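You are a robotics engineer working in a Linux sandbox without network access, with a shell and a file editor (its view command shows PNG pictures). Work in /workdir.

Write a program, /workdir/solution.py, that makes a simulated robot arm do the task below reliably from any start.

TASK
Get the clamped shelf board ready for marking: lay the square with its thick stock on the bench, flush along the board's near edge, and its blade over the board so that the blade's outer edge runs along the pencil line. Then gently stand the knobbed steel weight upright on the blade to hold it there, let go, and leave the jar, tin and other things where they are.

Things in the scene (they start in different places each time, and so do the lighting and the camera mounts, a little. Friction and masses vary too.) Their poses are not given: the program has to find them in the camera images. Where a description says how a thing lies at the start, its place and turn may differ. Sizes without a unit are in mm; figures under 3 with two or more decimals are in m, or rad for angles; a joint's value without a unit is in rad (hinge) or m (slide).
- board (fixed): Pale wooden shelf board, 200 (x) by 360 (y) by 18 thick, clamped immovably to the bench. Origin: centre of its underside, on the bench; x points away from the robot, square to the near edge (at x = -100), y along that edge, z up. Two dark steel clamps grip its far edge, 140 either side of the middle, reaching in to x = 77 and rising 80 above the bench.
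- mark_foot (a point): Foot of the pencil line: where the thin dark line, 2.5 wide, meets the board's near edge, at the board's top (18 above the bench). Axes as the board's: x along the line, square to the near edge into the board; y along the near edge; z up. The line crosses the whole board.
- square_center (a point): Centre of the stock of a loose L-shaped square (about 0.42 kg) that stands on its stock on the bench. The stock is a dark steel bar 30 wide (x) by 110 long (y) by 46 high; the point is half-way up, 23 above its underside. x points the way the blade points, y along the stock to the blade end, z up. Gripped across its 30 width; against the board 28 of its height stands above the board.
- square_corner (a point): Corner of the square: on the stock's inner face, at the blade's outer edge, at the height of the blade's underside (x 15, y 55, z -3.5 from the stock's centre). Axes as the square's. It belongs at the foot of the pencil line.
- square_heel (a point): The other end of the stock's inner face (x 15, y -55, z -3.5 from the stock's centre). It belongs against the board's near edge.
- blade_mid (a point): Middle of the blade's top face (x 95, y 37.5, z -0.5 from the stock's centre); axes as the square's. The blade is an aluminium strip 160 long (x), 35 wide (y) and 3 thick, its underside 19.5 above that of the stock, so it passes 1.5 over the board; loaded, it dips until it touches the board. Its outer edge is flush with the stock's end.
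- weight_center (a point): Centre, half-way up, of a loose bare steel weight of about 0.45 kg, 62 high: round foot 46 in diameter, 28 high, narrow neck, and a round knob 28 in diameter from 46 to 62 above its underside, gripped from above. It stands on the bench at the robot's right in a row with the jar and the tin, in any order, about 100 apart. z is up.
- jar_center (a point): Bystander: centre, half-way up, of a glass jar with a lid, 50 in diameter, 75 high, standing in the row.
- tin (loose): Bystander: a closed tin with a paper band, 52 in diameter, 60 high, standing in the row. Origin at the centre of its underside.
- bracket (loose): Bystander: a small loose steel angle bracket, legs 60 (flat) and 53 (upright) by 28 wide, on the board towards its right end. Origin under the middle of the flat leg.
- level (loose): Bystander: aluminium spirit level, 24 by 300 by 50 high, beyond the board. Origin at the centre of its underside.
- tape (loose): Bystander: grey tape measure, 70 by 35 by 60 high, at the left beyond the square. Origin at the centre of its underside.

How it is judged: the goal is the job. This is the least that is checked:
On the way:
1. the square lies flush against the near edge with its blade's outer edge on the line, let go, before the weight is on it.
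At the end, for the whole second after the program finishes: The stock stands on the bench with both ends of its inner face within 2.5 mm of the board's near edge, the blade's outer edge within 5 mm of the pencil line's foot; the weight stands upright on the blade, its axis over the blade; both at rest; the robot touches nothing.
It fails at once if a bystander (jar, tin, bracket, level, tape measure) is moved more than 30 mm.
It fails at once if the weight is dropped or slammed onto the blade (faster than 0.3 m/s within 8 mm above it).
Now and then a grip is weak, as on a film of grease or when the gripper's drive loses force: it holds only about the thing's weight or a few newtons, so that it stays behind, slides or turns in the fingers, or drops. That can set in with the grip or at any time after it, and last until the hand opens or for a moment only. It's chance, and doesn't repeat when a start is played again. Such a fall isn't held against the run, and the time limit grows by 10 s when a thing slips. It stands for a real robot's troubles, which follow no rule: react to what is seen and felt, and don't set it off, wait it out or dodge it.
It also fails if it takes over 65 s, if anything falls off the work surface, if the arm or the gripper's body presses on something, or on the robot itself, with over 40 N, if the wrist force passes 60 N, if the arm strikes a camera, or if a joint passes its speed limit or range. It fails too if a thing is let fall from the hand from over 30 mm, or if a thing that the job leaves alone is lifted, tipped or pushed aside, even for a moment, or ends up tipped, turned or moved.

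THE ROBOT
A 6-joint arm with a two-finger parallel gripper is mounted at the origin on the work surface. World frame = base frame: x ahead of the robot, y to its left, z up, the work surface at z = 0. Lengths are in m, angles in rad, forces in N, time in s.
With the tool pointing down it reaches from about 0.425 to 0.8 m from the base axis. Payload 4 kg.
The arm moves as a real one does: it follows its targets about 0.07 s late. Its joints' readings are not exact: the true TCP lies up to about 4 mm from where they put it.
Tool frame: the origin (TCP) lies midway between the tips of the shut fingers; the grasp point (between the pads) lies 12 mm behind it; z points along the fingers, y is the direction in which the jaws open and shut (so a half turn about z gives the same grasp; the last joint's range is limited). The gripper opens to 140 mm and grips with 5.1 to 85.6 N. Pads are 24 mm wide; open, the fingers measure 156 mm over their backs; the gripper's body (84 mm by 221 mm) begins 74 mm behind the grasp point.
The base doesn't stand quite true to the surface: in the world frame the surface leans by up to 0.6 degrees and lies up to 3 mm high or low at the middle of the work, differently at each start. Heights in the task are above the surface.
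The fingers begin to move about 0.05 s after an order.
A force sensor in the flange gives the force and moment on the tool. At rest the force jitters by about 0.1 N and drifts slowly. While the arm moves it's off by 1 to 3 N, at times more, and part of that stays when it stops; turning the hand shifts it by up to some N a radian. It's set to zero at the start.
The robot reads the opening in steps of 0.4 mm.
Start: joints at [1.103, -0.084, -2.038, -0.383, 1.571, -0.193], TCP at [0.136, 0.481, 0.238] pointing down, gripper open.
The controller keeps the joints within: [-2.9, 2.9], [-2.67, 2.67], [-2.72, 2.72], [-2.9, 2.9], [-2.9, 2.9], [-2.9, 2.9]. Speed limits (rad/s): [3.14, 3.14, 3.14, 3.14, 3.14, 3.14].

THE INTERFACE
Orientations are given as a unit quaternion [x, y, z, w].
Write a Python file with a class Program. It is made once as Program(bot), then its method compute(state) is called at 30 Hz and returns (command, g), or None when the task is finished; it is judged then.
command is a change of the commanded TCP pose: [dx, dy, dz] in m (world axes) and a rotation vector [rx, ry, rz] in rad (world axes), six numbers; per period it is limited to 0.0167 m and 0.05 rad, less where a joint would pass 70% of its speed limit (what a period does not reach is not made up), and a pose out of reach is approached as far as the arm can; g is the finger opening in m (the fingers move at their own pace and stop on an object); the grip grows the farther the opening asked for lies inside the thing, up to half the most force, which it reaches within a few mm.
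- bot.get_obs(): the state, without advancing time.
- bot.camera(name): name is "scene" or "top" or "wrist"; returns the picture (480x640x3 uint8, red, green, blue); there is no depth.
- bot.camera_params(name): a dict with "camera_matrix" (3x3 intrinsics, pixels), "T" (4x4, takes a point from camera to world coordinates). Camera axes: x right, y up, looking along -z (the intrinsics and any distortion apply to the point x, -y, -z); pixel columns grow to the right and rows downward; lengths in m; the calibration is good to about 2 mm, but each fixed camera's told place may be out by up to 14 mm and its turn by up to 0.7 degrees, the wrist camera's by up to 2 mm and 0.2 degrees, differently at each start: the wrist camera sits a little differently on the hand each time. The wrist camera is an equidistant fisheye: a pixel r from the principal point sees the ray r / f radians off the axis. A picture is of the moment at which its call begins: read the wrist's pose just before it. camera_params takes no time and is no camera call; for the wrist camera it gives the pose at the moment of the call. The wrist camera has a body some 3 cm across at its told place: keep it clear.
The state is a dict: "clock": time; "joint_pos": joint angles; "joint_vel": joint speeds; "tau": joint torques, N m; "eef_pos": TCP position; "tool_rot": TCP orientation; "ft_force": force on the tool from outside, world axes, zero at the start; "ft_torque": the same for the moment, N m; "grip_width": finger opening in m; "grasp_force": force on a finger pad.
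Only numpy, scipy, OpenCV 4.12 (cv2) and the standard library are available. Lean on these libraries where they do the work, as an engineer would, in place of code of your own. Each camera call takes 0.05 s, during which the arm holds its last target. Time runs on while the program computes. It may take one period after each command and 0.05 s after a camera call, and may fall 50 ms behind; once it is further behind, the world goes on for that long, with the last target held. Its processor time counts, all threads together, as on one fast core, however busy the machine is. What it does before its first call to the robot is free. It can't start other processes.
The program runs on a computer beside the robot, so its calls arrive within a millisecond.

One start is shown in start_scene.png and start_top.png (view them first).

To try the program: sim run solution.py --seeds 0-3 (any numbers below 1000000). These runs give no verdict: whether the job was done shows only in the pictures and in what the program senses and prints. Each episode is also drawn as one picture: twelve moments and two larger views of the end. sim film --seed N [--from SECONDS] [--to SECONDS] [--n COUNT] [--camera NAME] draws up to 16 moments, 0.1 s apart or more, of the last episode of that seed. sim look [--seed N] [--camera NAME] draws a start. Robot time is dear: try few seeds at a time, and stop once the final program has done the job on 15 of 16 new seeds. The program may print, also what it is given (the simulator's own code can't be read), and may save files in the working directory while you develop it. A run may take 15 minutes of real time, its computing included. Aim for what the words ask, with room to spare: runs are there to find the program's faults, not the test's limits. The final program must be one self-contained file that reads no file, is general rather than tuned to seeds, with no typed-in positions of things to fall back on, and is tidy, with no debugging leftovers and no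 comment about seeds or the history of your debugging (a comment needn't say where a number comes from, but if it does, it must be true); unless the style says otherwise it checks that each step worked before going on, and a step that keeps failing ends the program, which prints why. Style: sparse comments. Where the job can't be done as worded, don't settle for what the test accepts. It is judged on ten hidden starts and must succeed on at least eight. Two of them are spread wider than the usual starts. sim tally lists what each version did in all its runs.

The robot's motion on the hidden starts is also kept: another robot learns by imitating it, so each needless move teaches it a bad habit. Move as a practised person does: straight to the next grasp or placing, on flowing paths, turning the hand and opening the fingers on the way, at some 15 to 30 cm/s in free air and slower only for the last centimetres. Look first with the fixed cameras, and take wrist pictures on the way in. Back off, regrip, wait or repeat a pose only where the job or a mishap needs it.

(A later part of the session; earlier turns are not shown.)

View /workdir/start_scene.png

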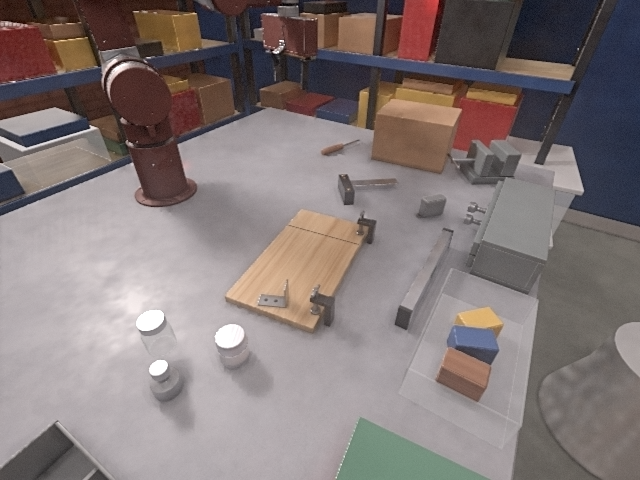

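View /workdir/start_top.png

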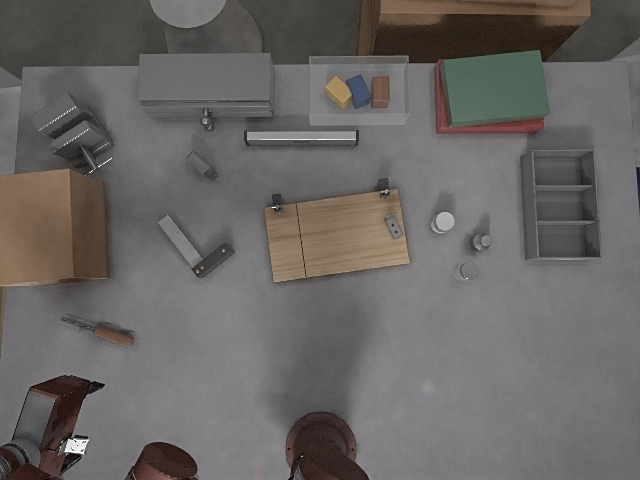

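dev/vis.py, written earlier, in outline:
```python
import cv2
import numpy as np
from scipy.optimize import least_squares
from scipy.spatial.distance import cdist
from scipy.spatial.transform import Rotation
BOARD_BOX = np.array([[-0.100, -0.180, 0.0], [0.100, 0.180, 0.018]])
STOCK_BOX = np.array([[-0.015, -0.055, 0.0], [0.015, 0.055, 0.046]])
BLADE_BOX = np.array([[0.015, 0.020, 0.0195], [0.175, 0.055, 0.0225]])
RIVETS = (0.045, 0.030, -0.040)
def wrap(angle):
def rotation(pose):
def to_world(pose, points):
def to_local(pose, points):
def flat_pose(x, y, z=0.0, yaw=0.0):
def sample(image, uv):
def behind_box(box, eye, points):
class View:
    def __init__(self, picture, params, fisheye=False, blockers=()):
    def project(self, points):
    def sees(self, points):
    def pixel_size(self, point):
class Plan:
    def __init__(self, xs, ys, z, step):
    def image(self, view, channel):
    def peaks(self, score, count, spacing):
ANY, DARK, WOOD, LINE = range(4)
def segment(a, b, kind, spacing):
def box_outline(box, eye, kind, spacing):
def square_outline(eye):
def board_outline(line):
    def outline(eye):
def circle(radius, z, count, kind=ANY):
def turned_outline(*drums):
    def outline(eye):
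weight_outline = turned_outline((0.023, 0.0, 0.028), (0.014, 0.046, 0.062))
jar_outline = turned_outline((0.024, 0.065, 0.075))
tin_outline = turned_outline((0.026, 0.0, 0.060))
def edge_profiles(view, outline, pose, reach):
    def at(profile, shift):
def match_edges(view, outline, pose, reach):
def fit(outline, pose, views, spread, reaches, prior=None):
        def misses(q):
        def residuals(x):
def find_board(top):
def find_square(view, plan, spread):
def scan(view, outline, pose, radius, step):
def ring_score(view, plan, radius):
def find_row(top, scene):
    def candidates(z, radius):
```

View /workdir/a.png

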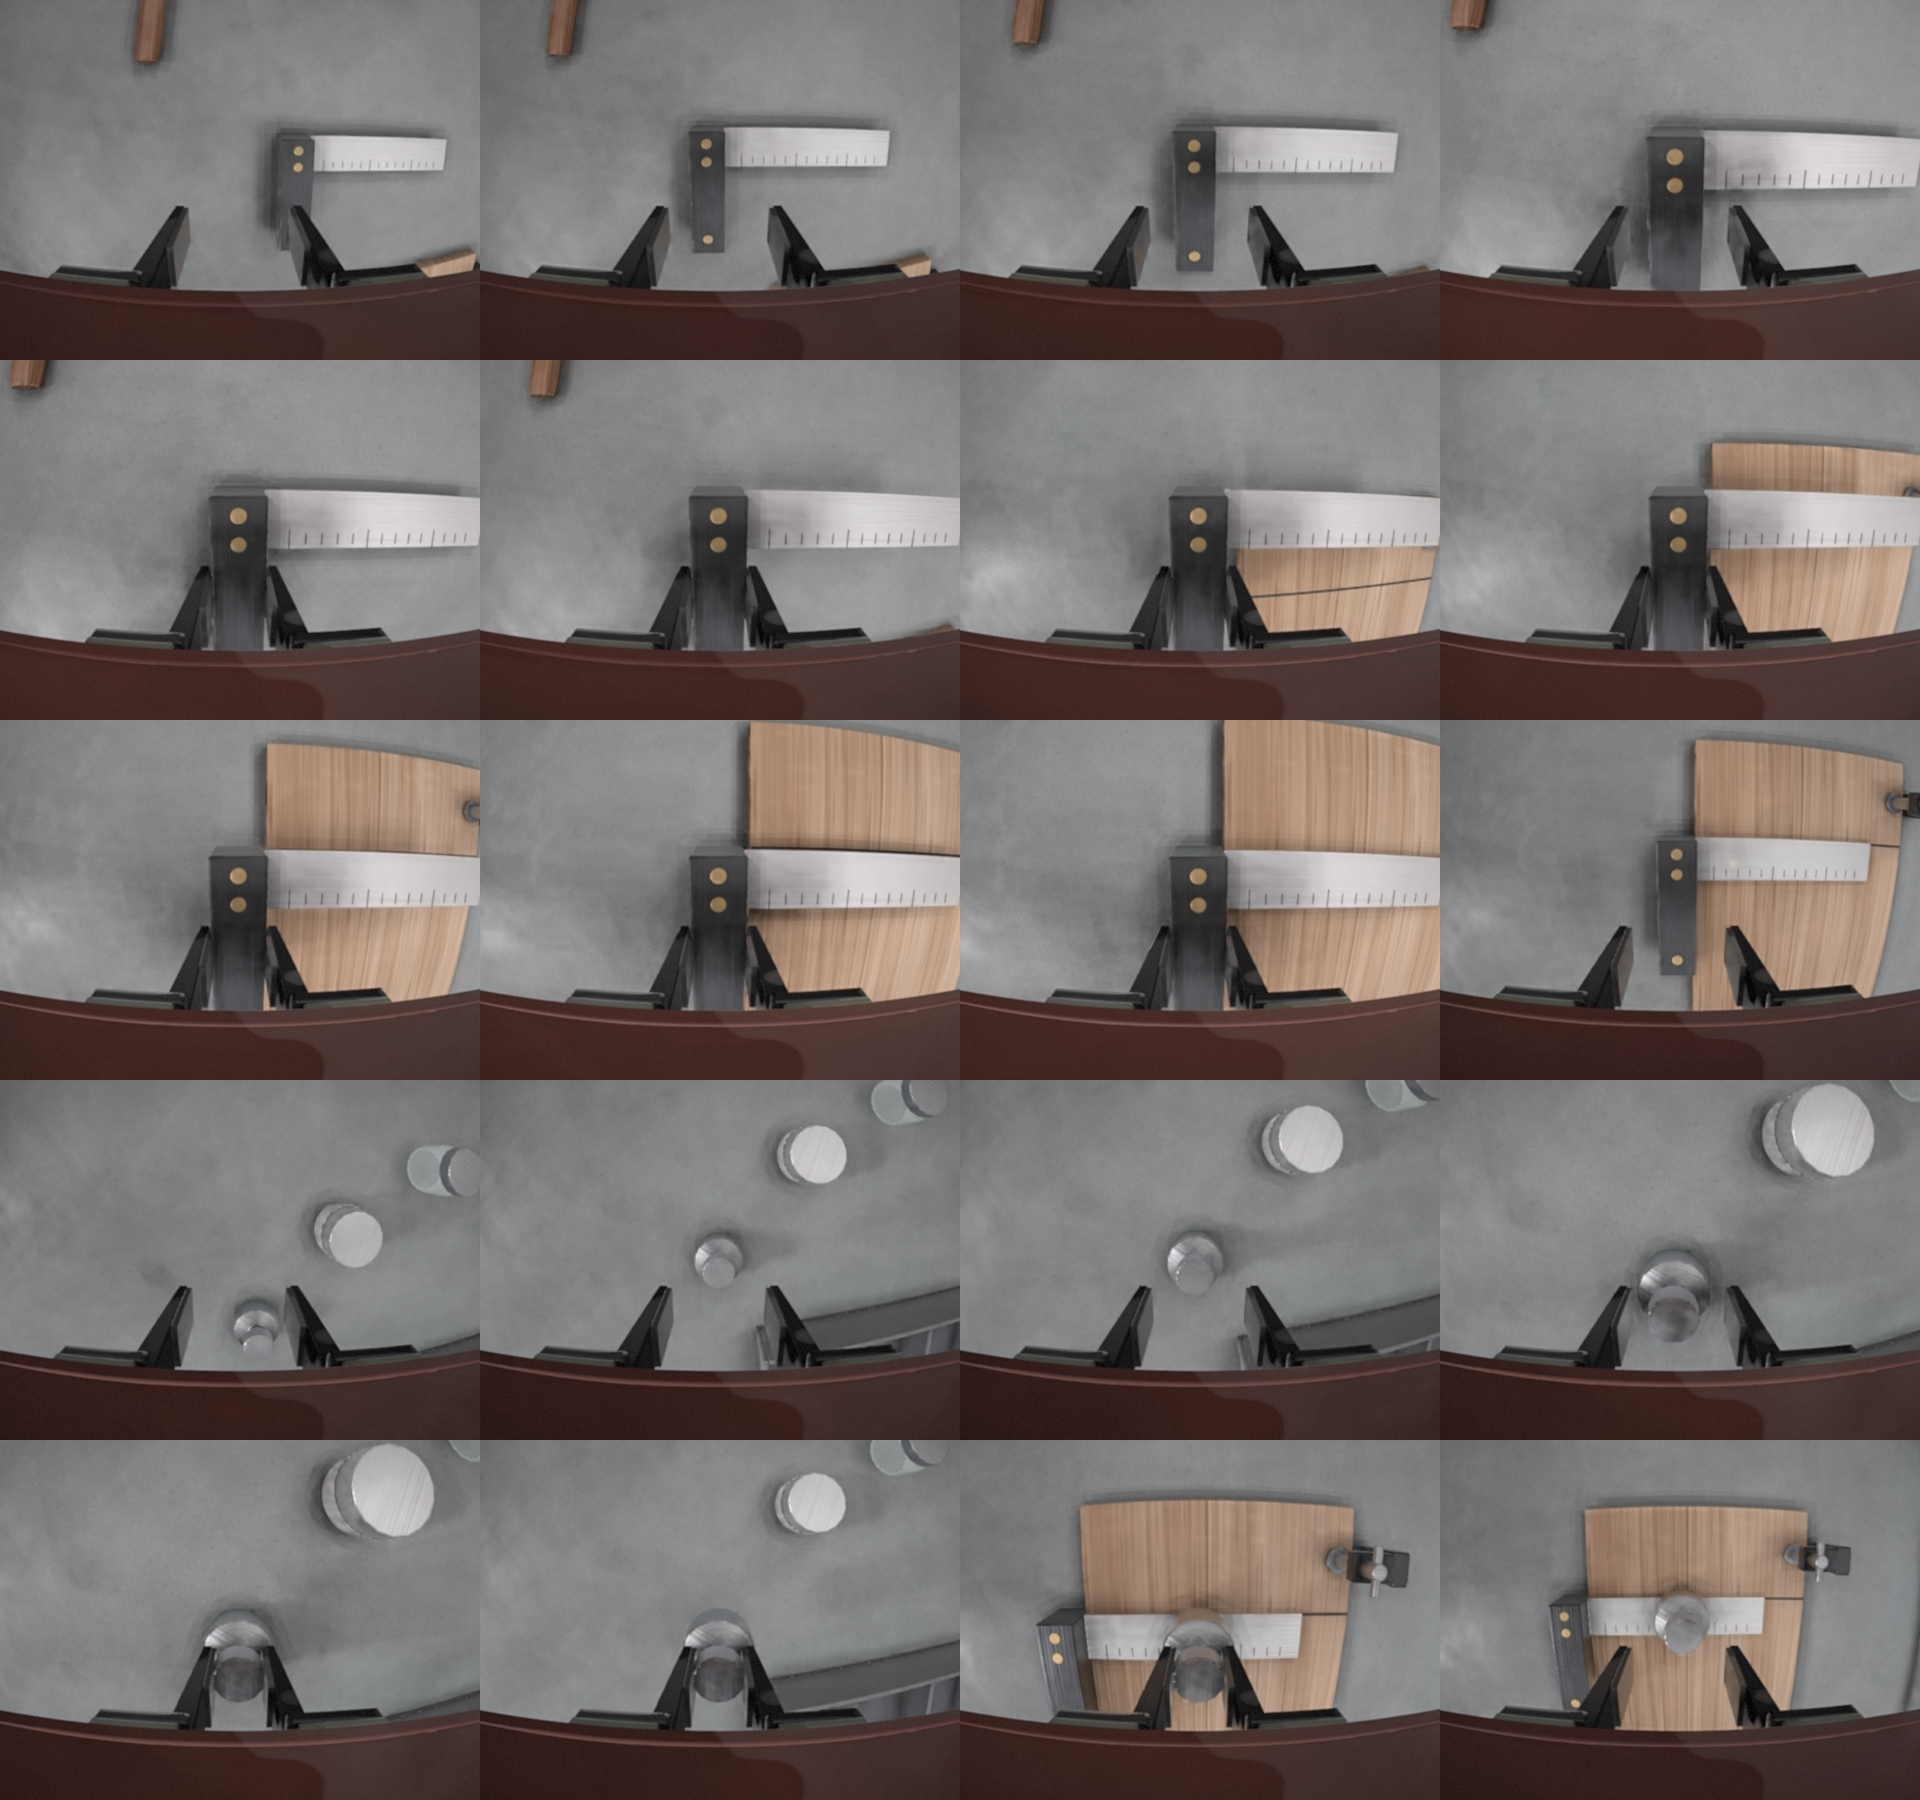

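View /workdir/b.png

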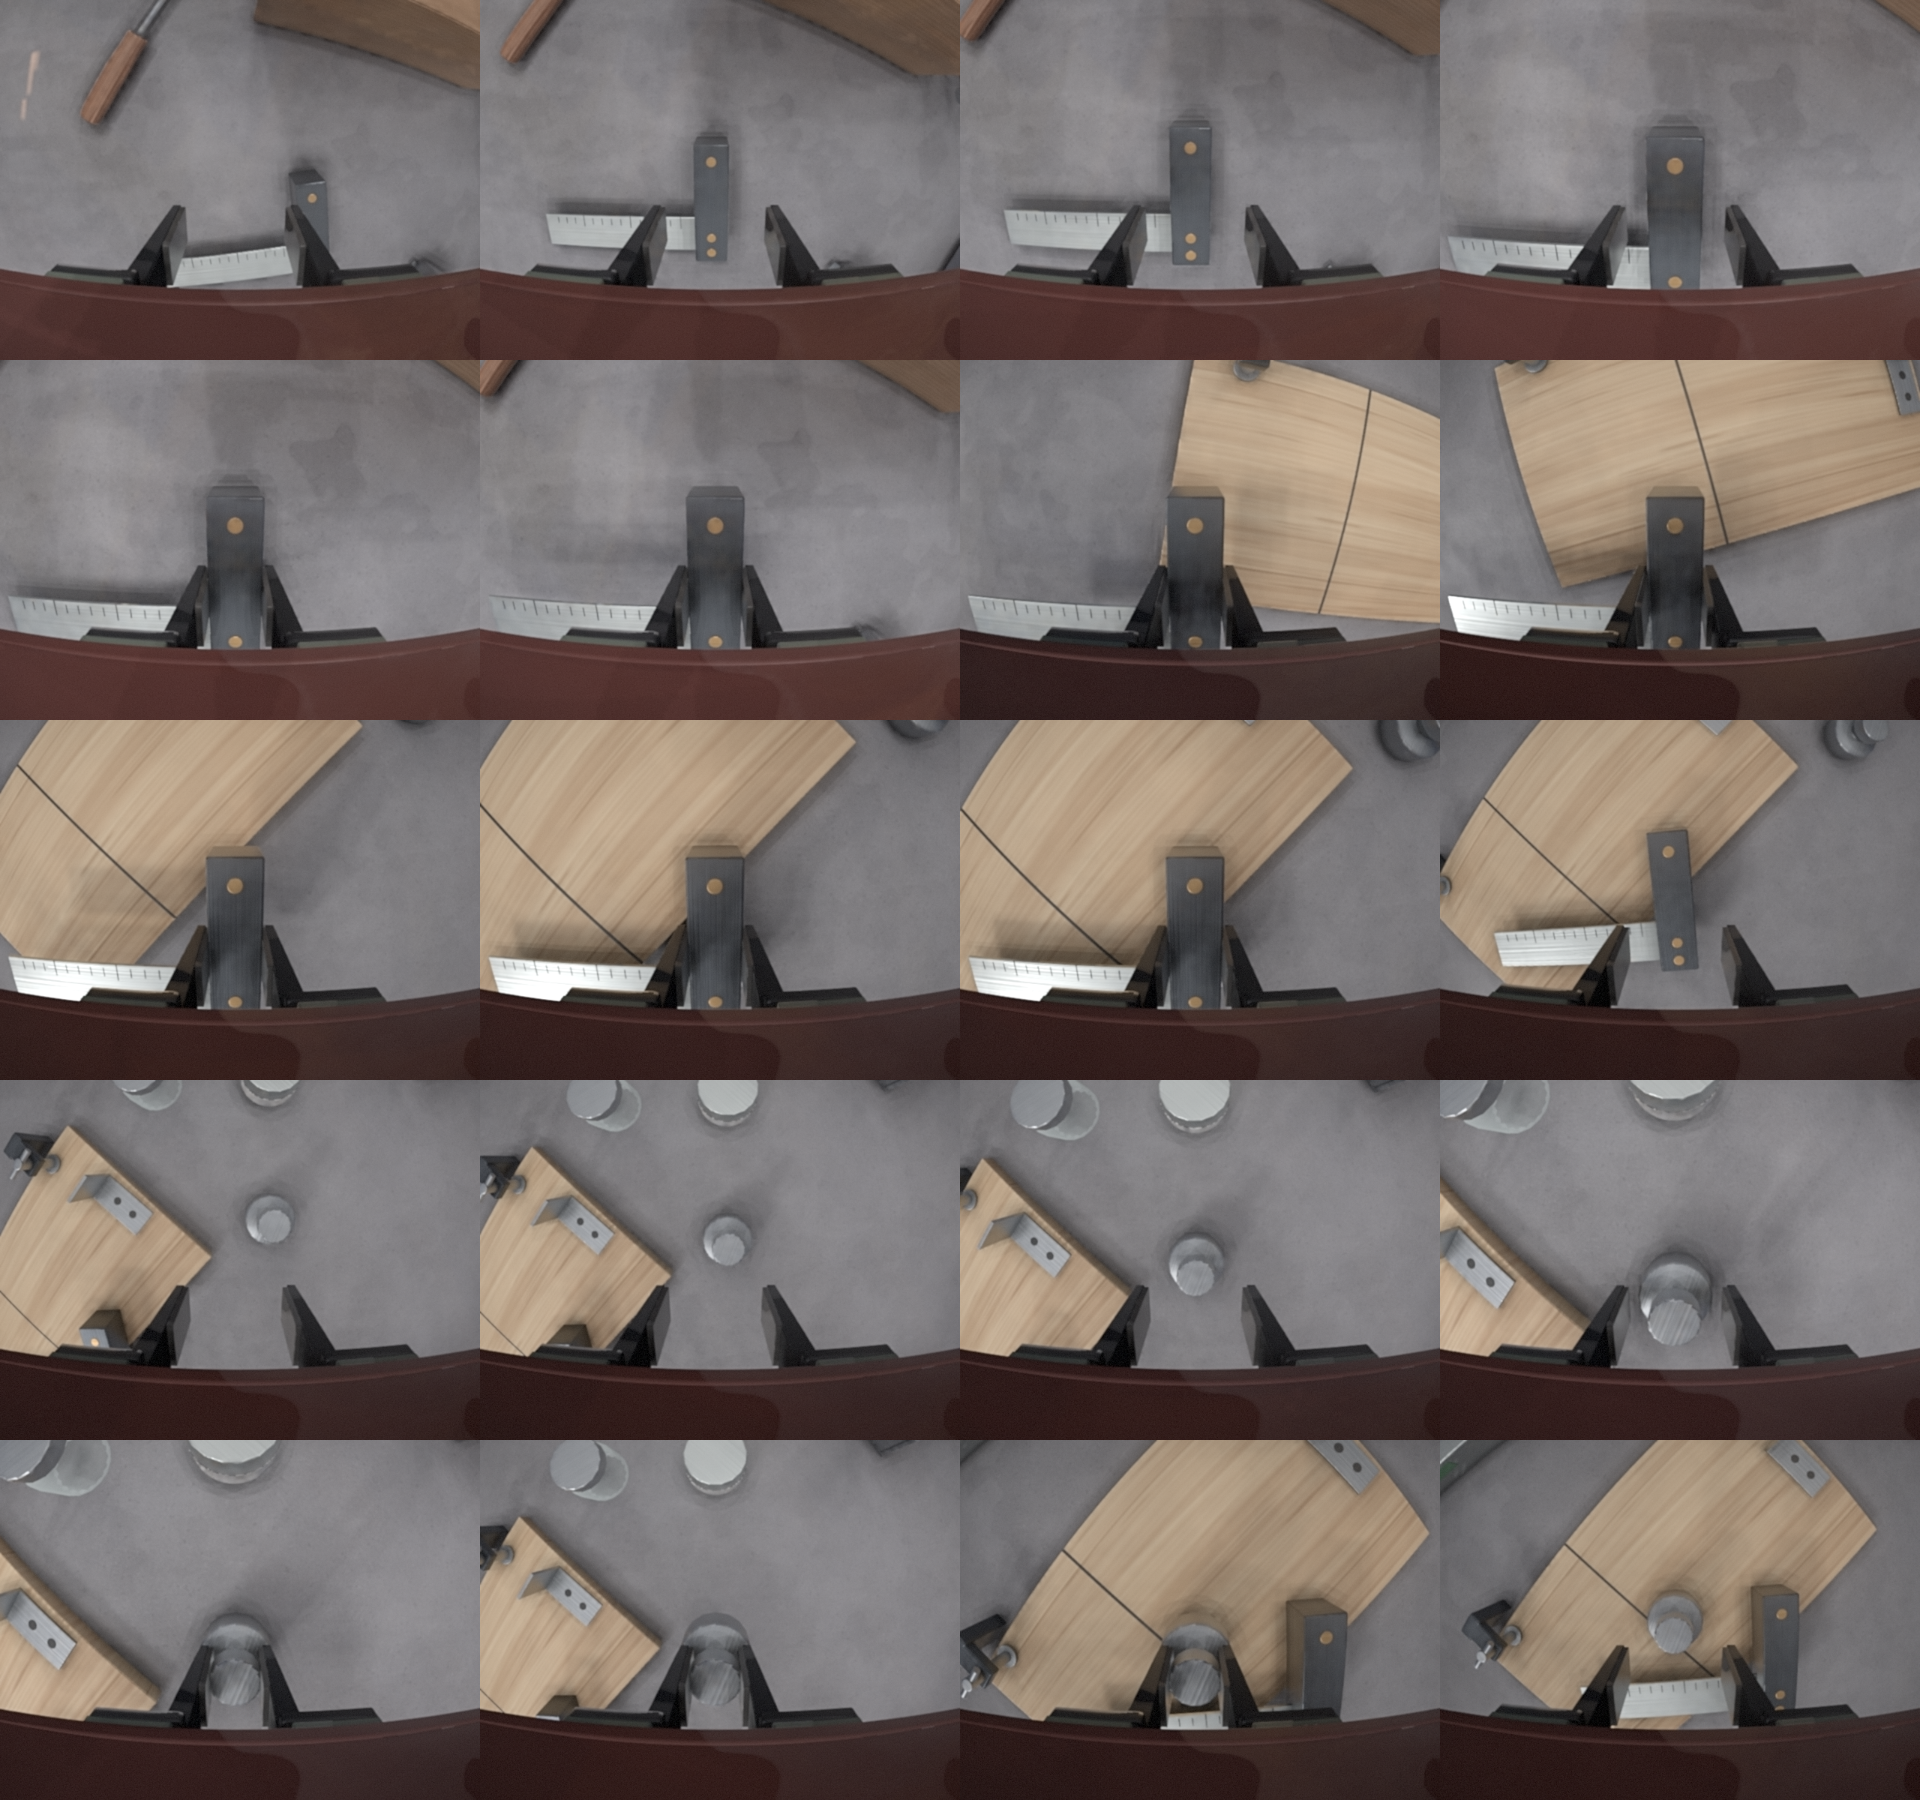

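```bash
cd /workdir; cat > dev/t3.py <<'E'
import sys,pickle,time; sys.path.insert(0,'dev')
from vis import *
import vis,draw
np.set_printoptions(precision=4,suppress=True,linewidth=200)
ims=[]
for k,w0 in ((0,[.454,-.452]),(1,[.46,-.306])):
    log,pics=pickle.load(open(f'data/p{k}.pkl','rb'))
    V=[View(p[3],p[2],True) for p in pics[12:16]]
    o=turned_outline((0.023, 0.0, 0.028), (0.014, 0.046, 0.062))
    w=flat_pose(*w0,-.005)
    for vs in (V,V[:2],V[1:3],V[1:2],V[2:3],V[3:]):
        print(k,*fit(o,w,vs,[.01,.01,.01,0,0,0],[.004,.002,.0015]))
    w,_=fit(o,w,V,[.01,.01,.01,0,0,0],[.004,.002,.0015])
    row=[]
    for v in V:
        c=(v.project(w[:3]+[0,0,.03])*4).astype(int)
        row.append(np.vstack([draw.overlay(vis,v,it,4)[c[1]-280:c[1]+280,c[0]-240:c[0]+240][::1] for it in ([(o,w)],)]))
    ims.append(np.hstack(row))
row=[]
for i in (2,6,13,15):
    d=pickle.load(open(f'data/s{i}.pkl','rb')); top=View(d['top'],d['top_p']); sc=View(d['scene'],d['scene_p'])
    w=find_row(top,sc)[0][0][1]; w=scan(sc,weight_outline,w,.03,.001)[0]; c=(sc.project(w[:3]+[0,0,.03])*8).astype(int)
    row.append(draw.overlay(vis,sc,[(weight_outline,w)],8)[c[1]-280:c[1]+280,c[0]-240:c[0]+240])
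ims.append(np.hstack(row))
cv2.imwrite('a.png',np.vstack(ims))
E
python3 dev/t3.py
```

View /workdir/a.png

```text
0 [ 0.4538 -0.4535 -0.0086  0.      0.      0.    ] 0.561093270778656
0 [ 0.4536 -0.4528 -0.007   0.      0.      0.    ] 0.5013651251792908
0 [ 0.4535 -0.454  -0.0133  0.      0.      0.    ] 0.5318361520767212
0 [ 0.4534 -0.4541 -0.014   0.      0.      0.    ] 0.6201902031898499
0 [ 0.4537 -0.4536 -0.0122  0.      0.      0.    ] 0.44029489159584045
0 [ 0.4538 -0.4545 -0.0103  0.      0.      0.    ] 0.7015052437782288
1 [ 0.4598 -0.3059 -0.0096  0.      0.      0.    ] 0.5554330945014954
1 [ 0.4596 -0.3062 -0.0134  0.      0.      0.    ] 0.5516934990882874
1 [ 0.4596 -0.3054 -0.0131  0.      0.      0.    ] 0.6122567057609558
1 [ 0.4594 -0.3055 -0.0157  0.      0.      0.    ] 0.6746439933776855
1 [ 0.4589 -0.3047 -0.0148  0.      0.      0.    ] 0.6629798412322998
1 [ 0.459  -0.305  -0.0113  0.      0.      0.    ] 0.5802741050720215
```

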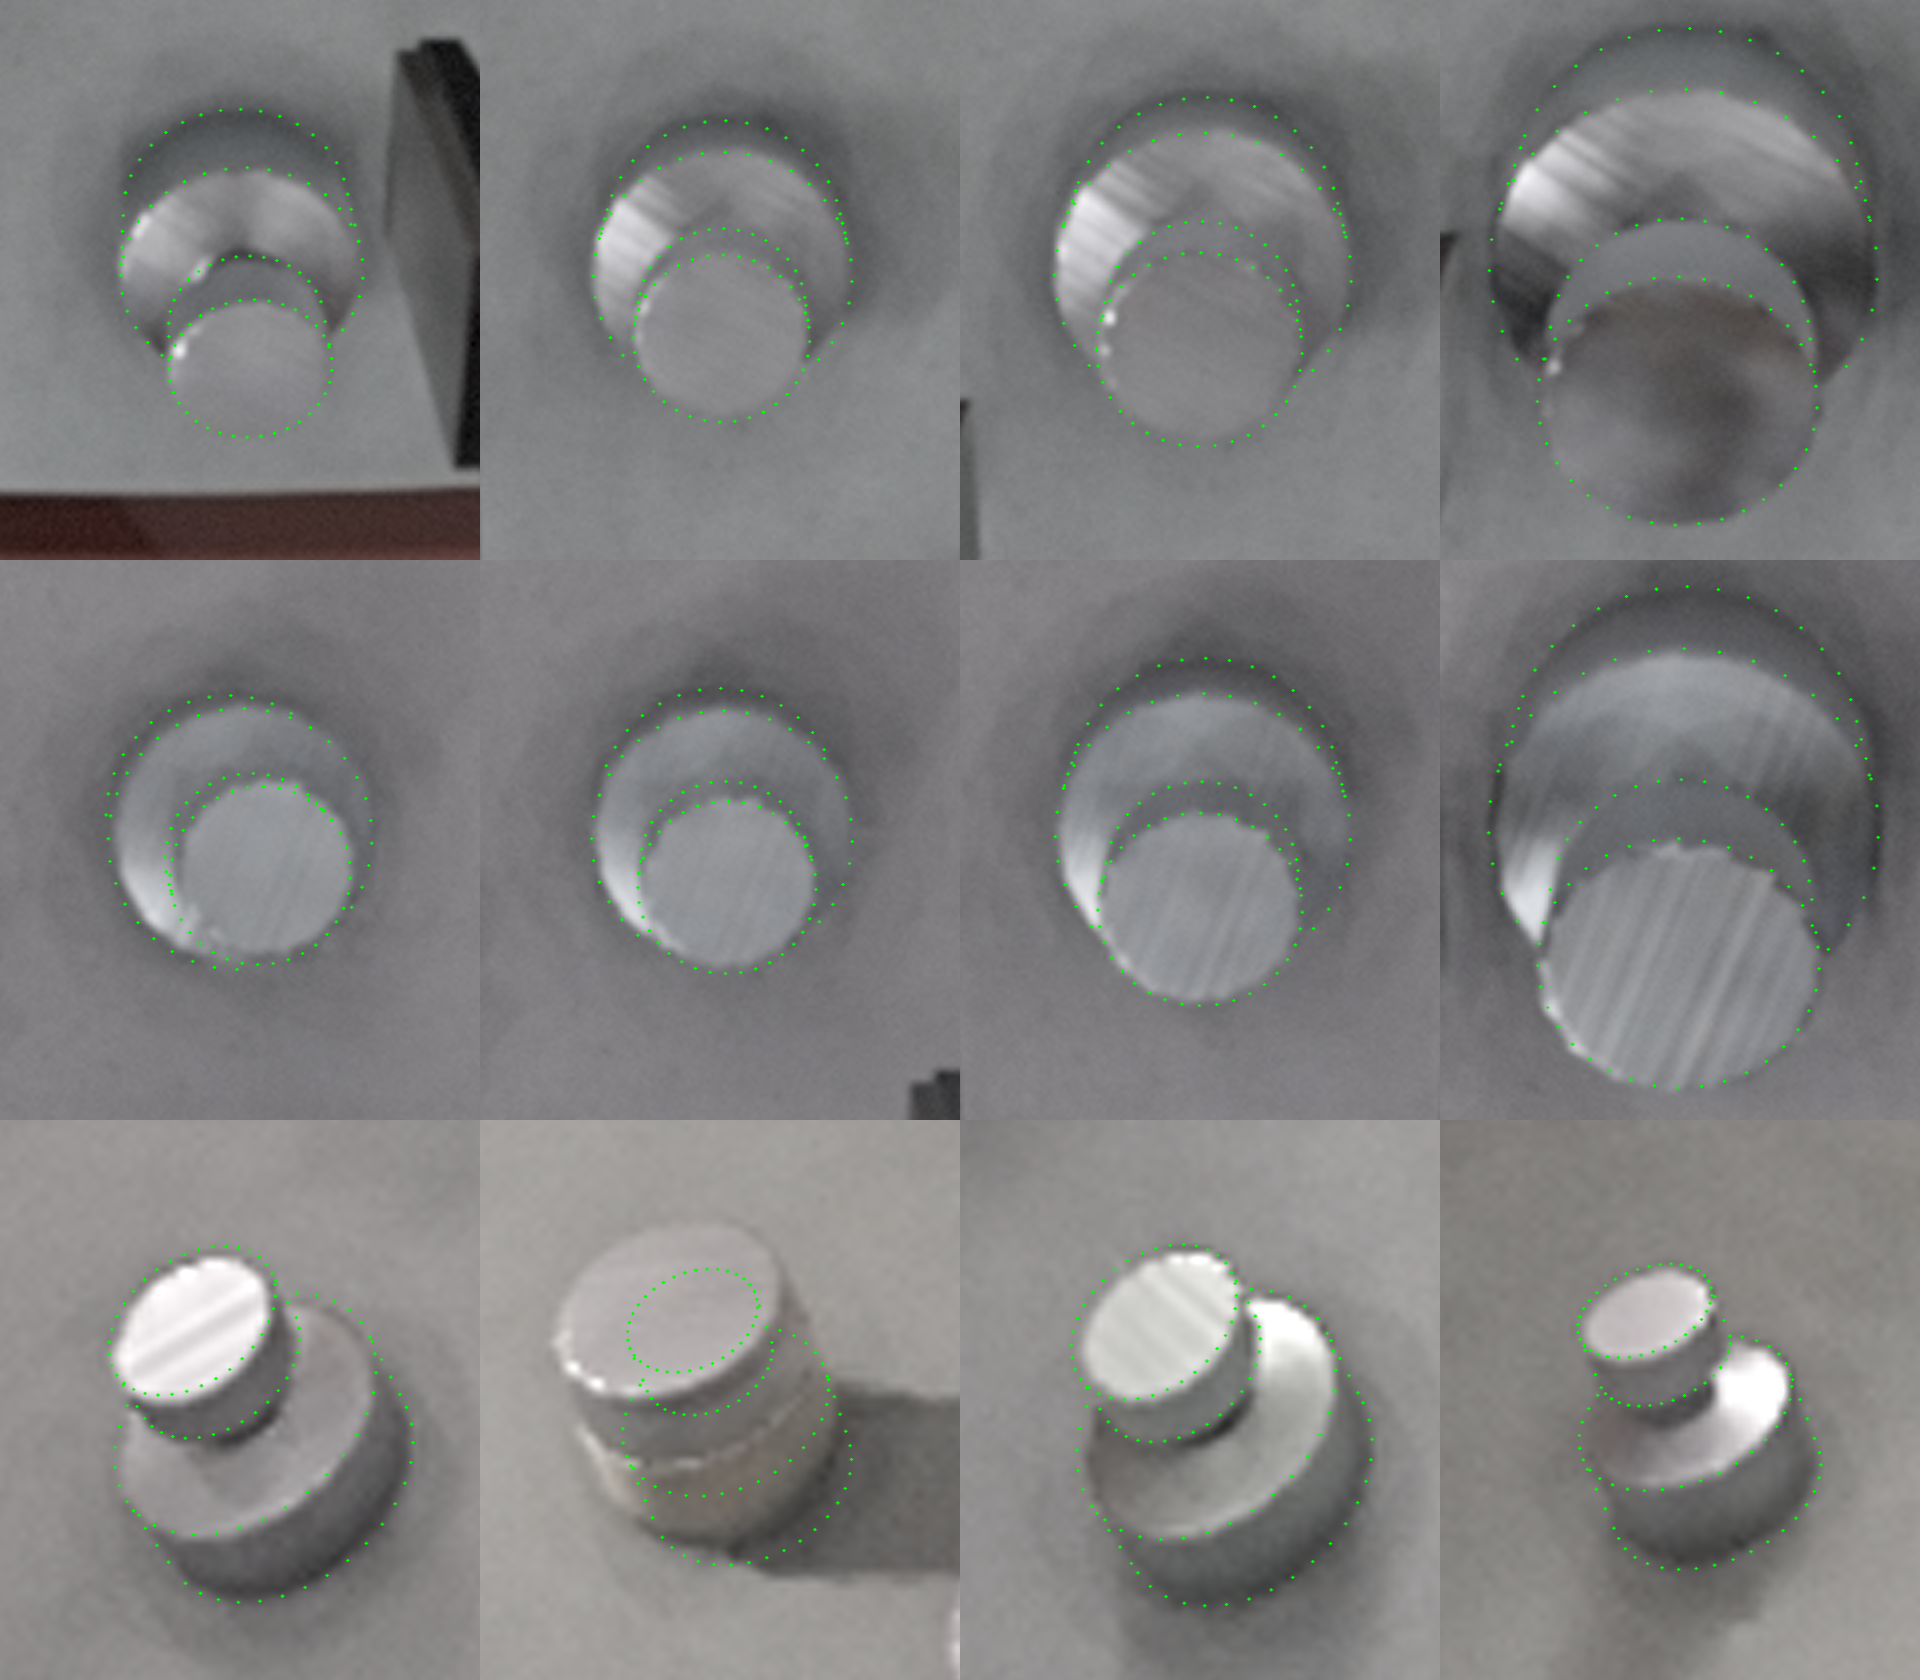

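```bash
cd /workdir; sed -i 's/o=turned_outline((0.023, 0.0, 0.028), (0.014, 0.046, 0.062))/o=turned_outline((0.0224, 0.0, 0.028), (0.0134, 0.046, 0.062))/' dev/t3.py; python3 dev/t3.py
cat > dev/t4.py <<'E'
import sys,pickle,time; sys.path.insert(0,'dev')
from vis import *
import vis,draw
ims=[]
for i in (7,2,15,9):
    d=pickle.load(open(f'data/s{i}.pkl','rb')); top=View(d['top'],d['top_p']); sc=View(d['scene'],d['scene_p'])
    b,l=find_board(top); top.eye=top.eye-[0,0,b[2]]
    s,q=find_square(top,Plan((.2,.8),(-.3,.6),.046,.002),[.01,.01,.001,.1,0,0])
    P=Plan((.3,.8),(.3,.8),0,.001); im=sample(d['top'],top.project(P.points))
    c=to_world(s,[[.1105,.042,0],[.1105,-.042,0],[-.1105,-.042,0],[-.1105,.042,0]])[:,:2]
    cv2.polylines(im,[((c-.3)*1000)[:,::-1].astype(np.int32)],True,(0,255,0))
    ims.append(im[::-1,::-1,::-1])
cv2.imwrite('a.png',np.hstack(ims))
E
python3 dev/t4.py
```

View /workdir/a.png

```text
0 [ 0.454  -0.4517 -0.0051  0.      0.      0.    ] 0.6117883920669556
0 [ 0.4537 -0.4516 -0.0054  0.      0.      0.    ] 0.614314615726471
0 [ 0.454  -0.4516 -0.0056  0.      0.      0.    ] 0.6209425926208496
0 [ 0.4538 -0.4517 -0.0061  0.      0.      0.    ] 0.6604894995689392
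0 [ 0.4541 -0.4515 -0.0056  0.      0.      0.    ] 0.551166296005249
0 [ 0.4543 -0.452  -0.0051  0.      0.      0.    ] 0.6589062809944153
1 [ 0.4611 -0.3068 -0.0059  0.      0.      0.    ] 0.6136251091957092
1 [ 0.4609 -0.3069 -0.007   0.      0.      0.    ] 0.5965012907981873
1 [ 0.4611 -0.3067 -0.0064  0.      0.      0.    ] 0.678607165813446
1 [ 0.4608 -0.3066 -0.008   0.      0.      0.    ] 0.6035992503166199
1 [ 0.4608 -0.3064 -0.0075  0.      0.      0.    ] 0.7226319313049316
1 [ 0.4607 -0.3066 -0.0066  0.      0.      0.    ] 0.5133551955223083
```

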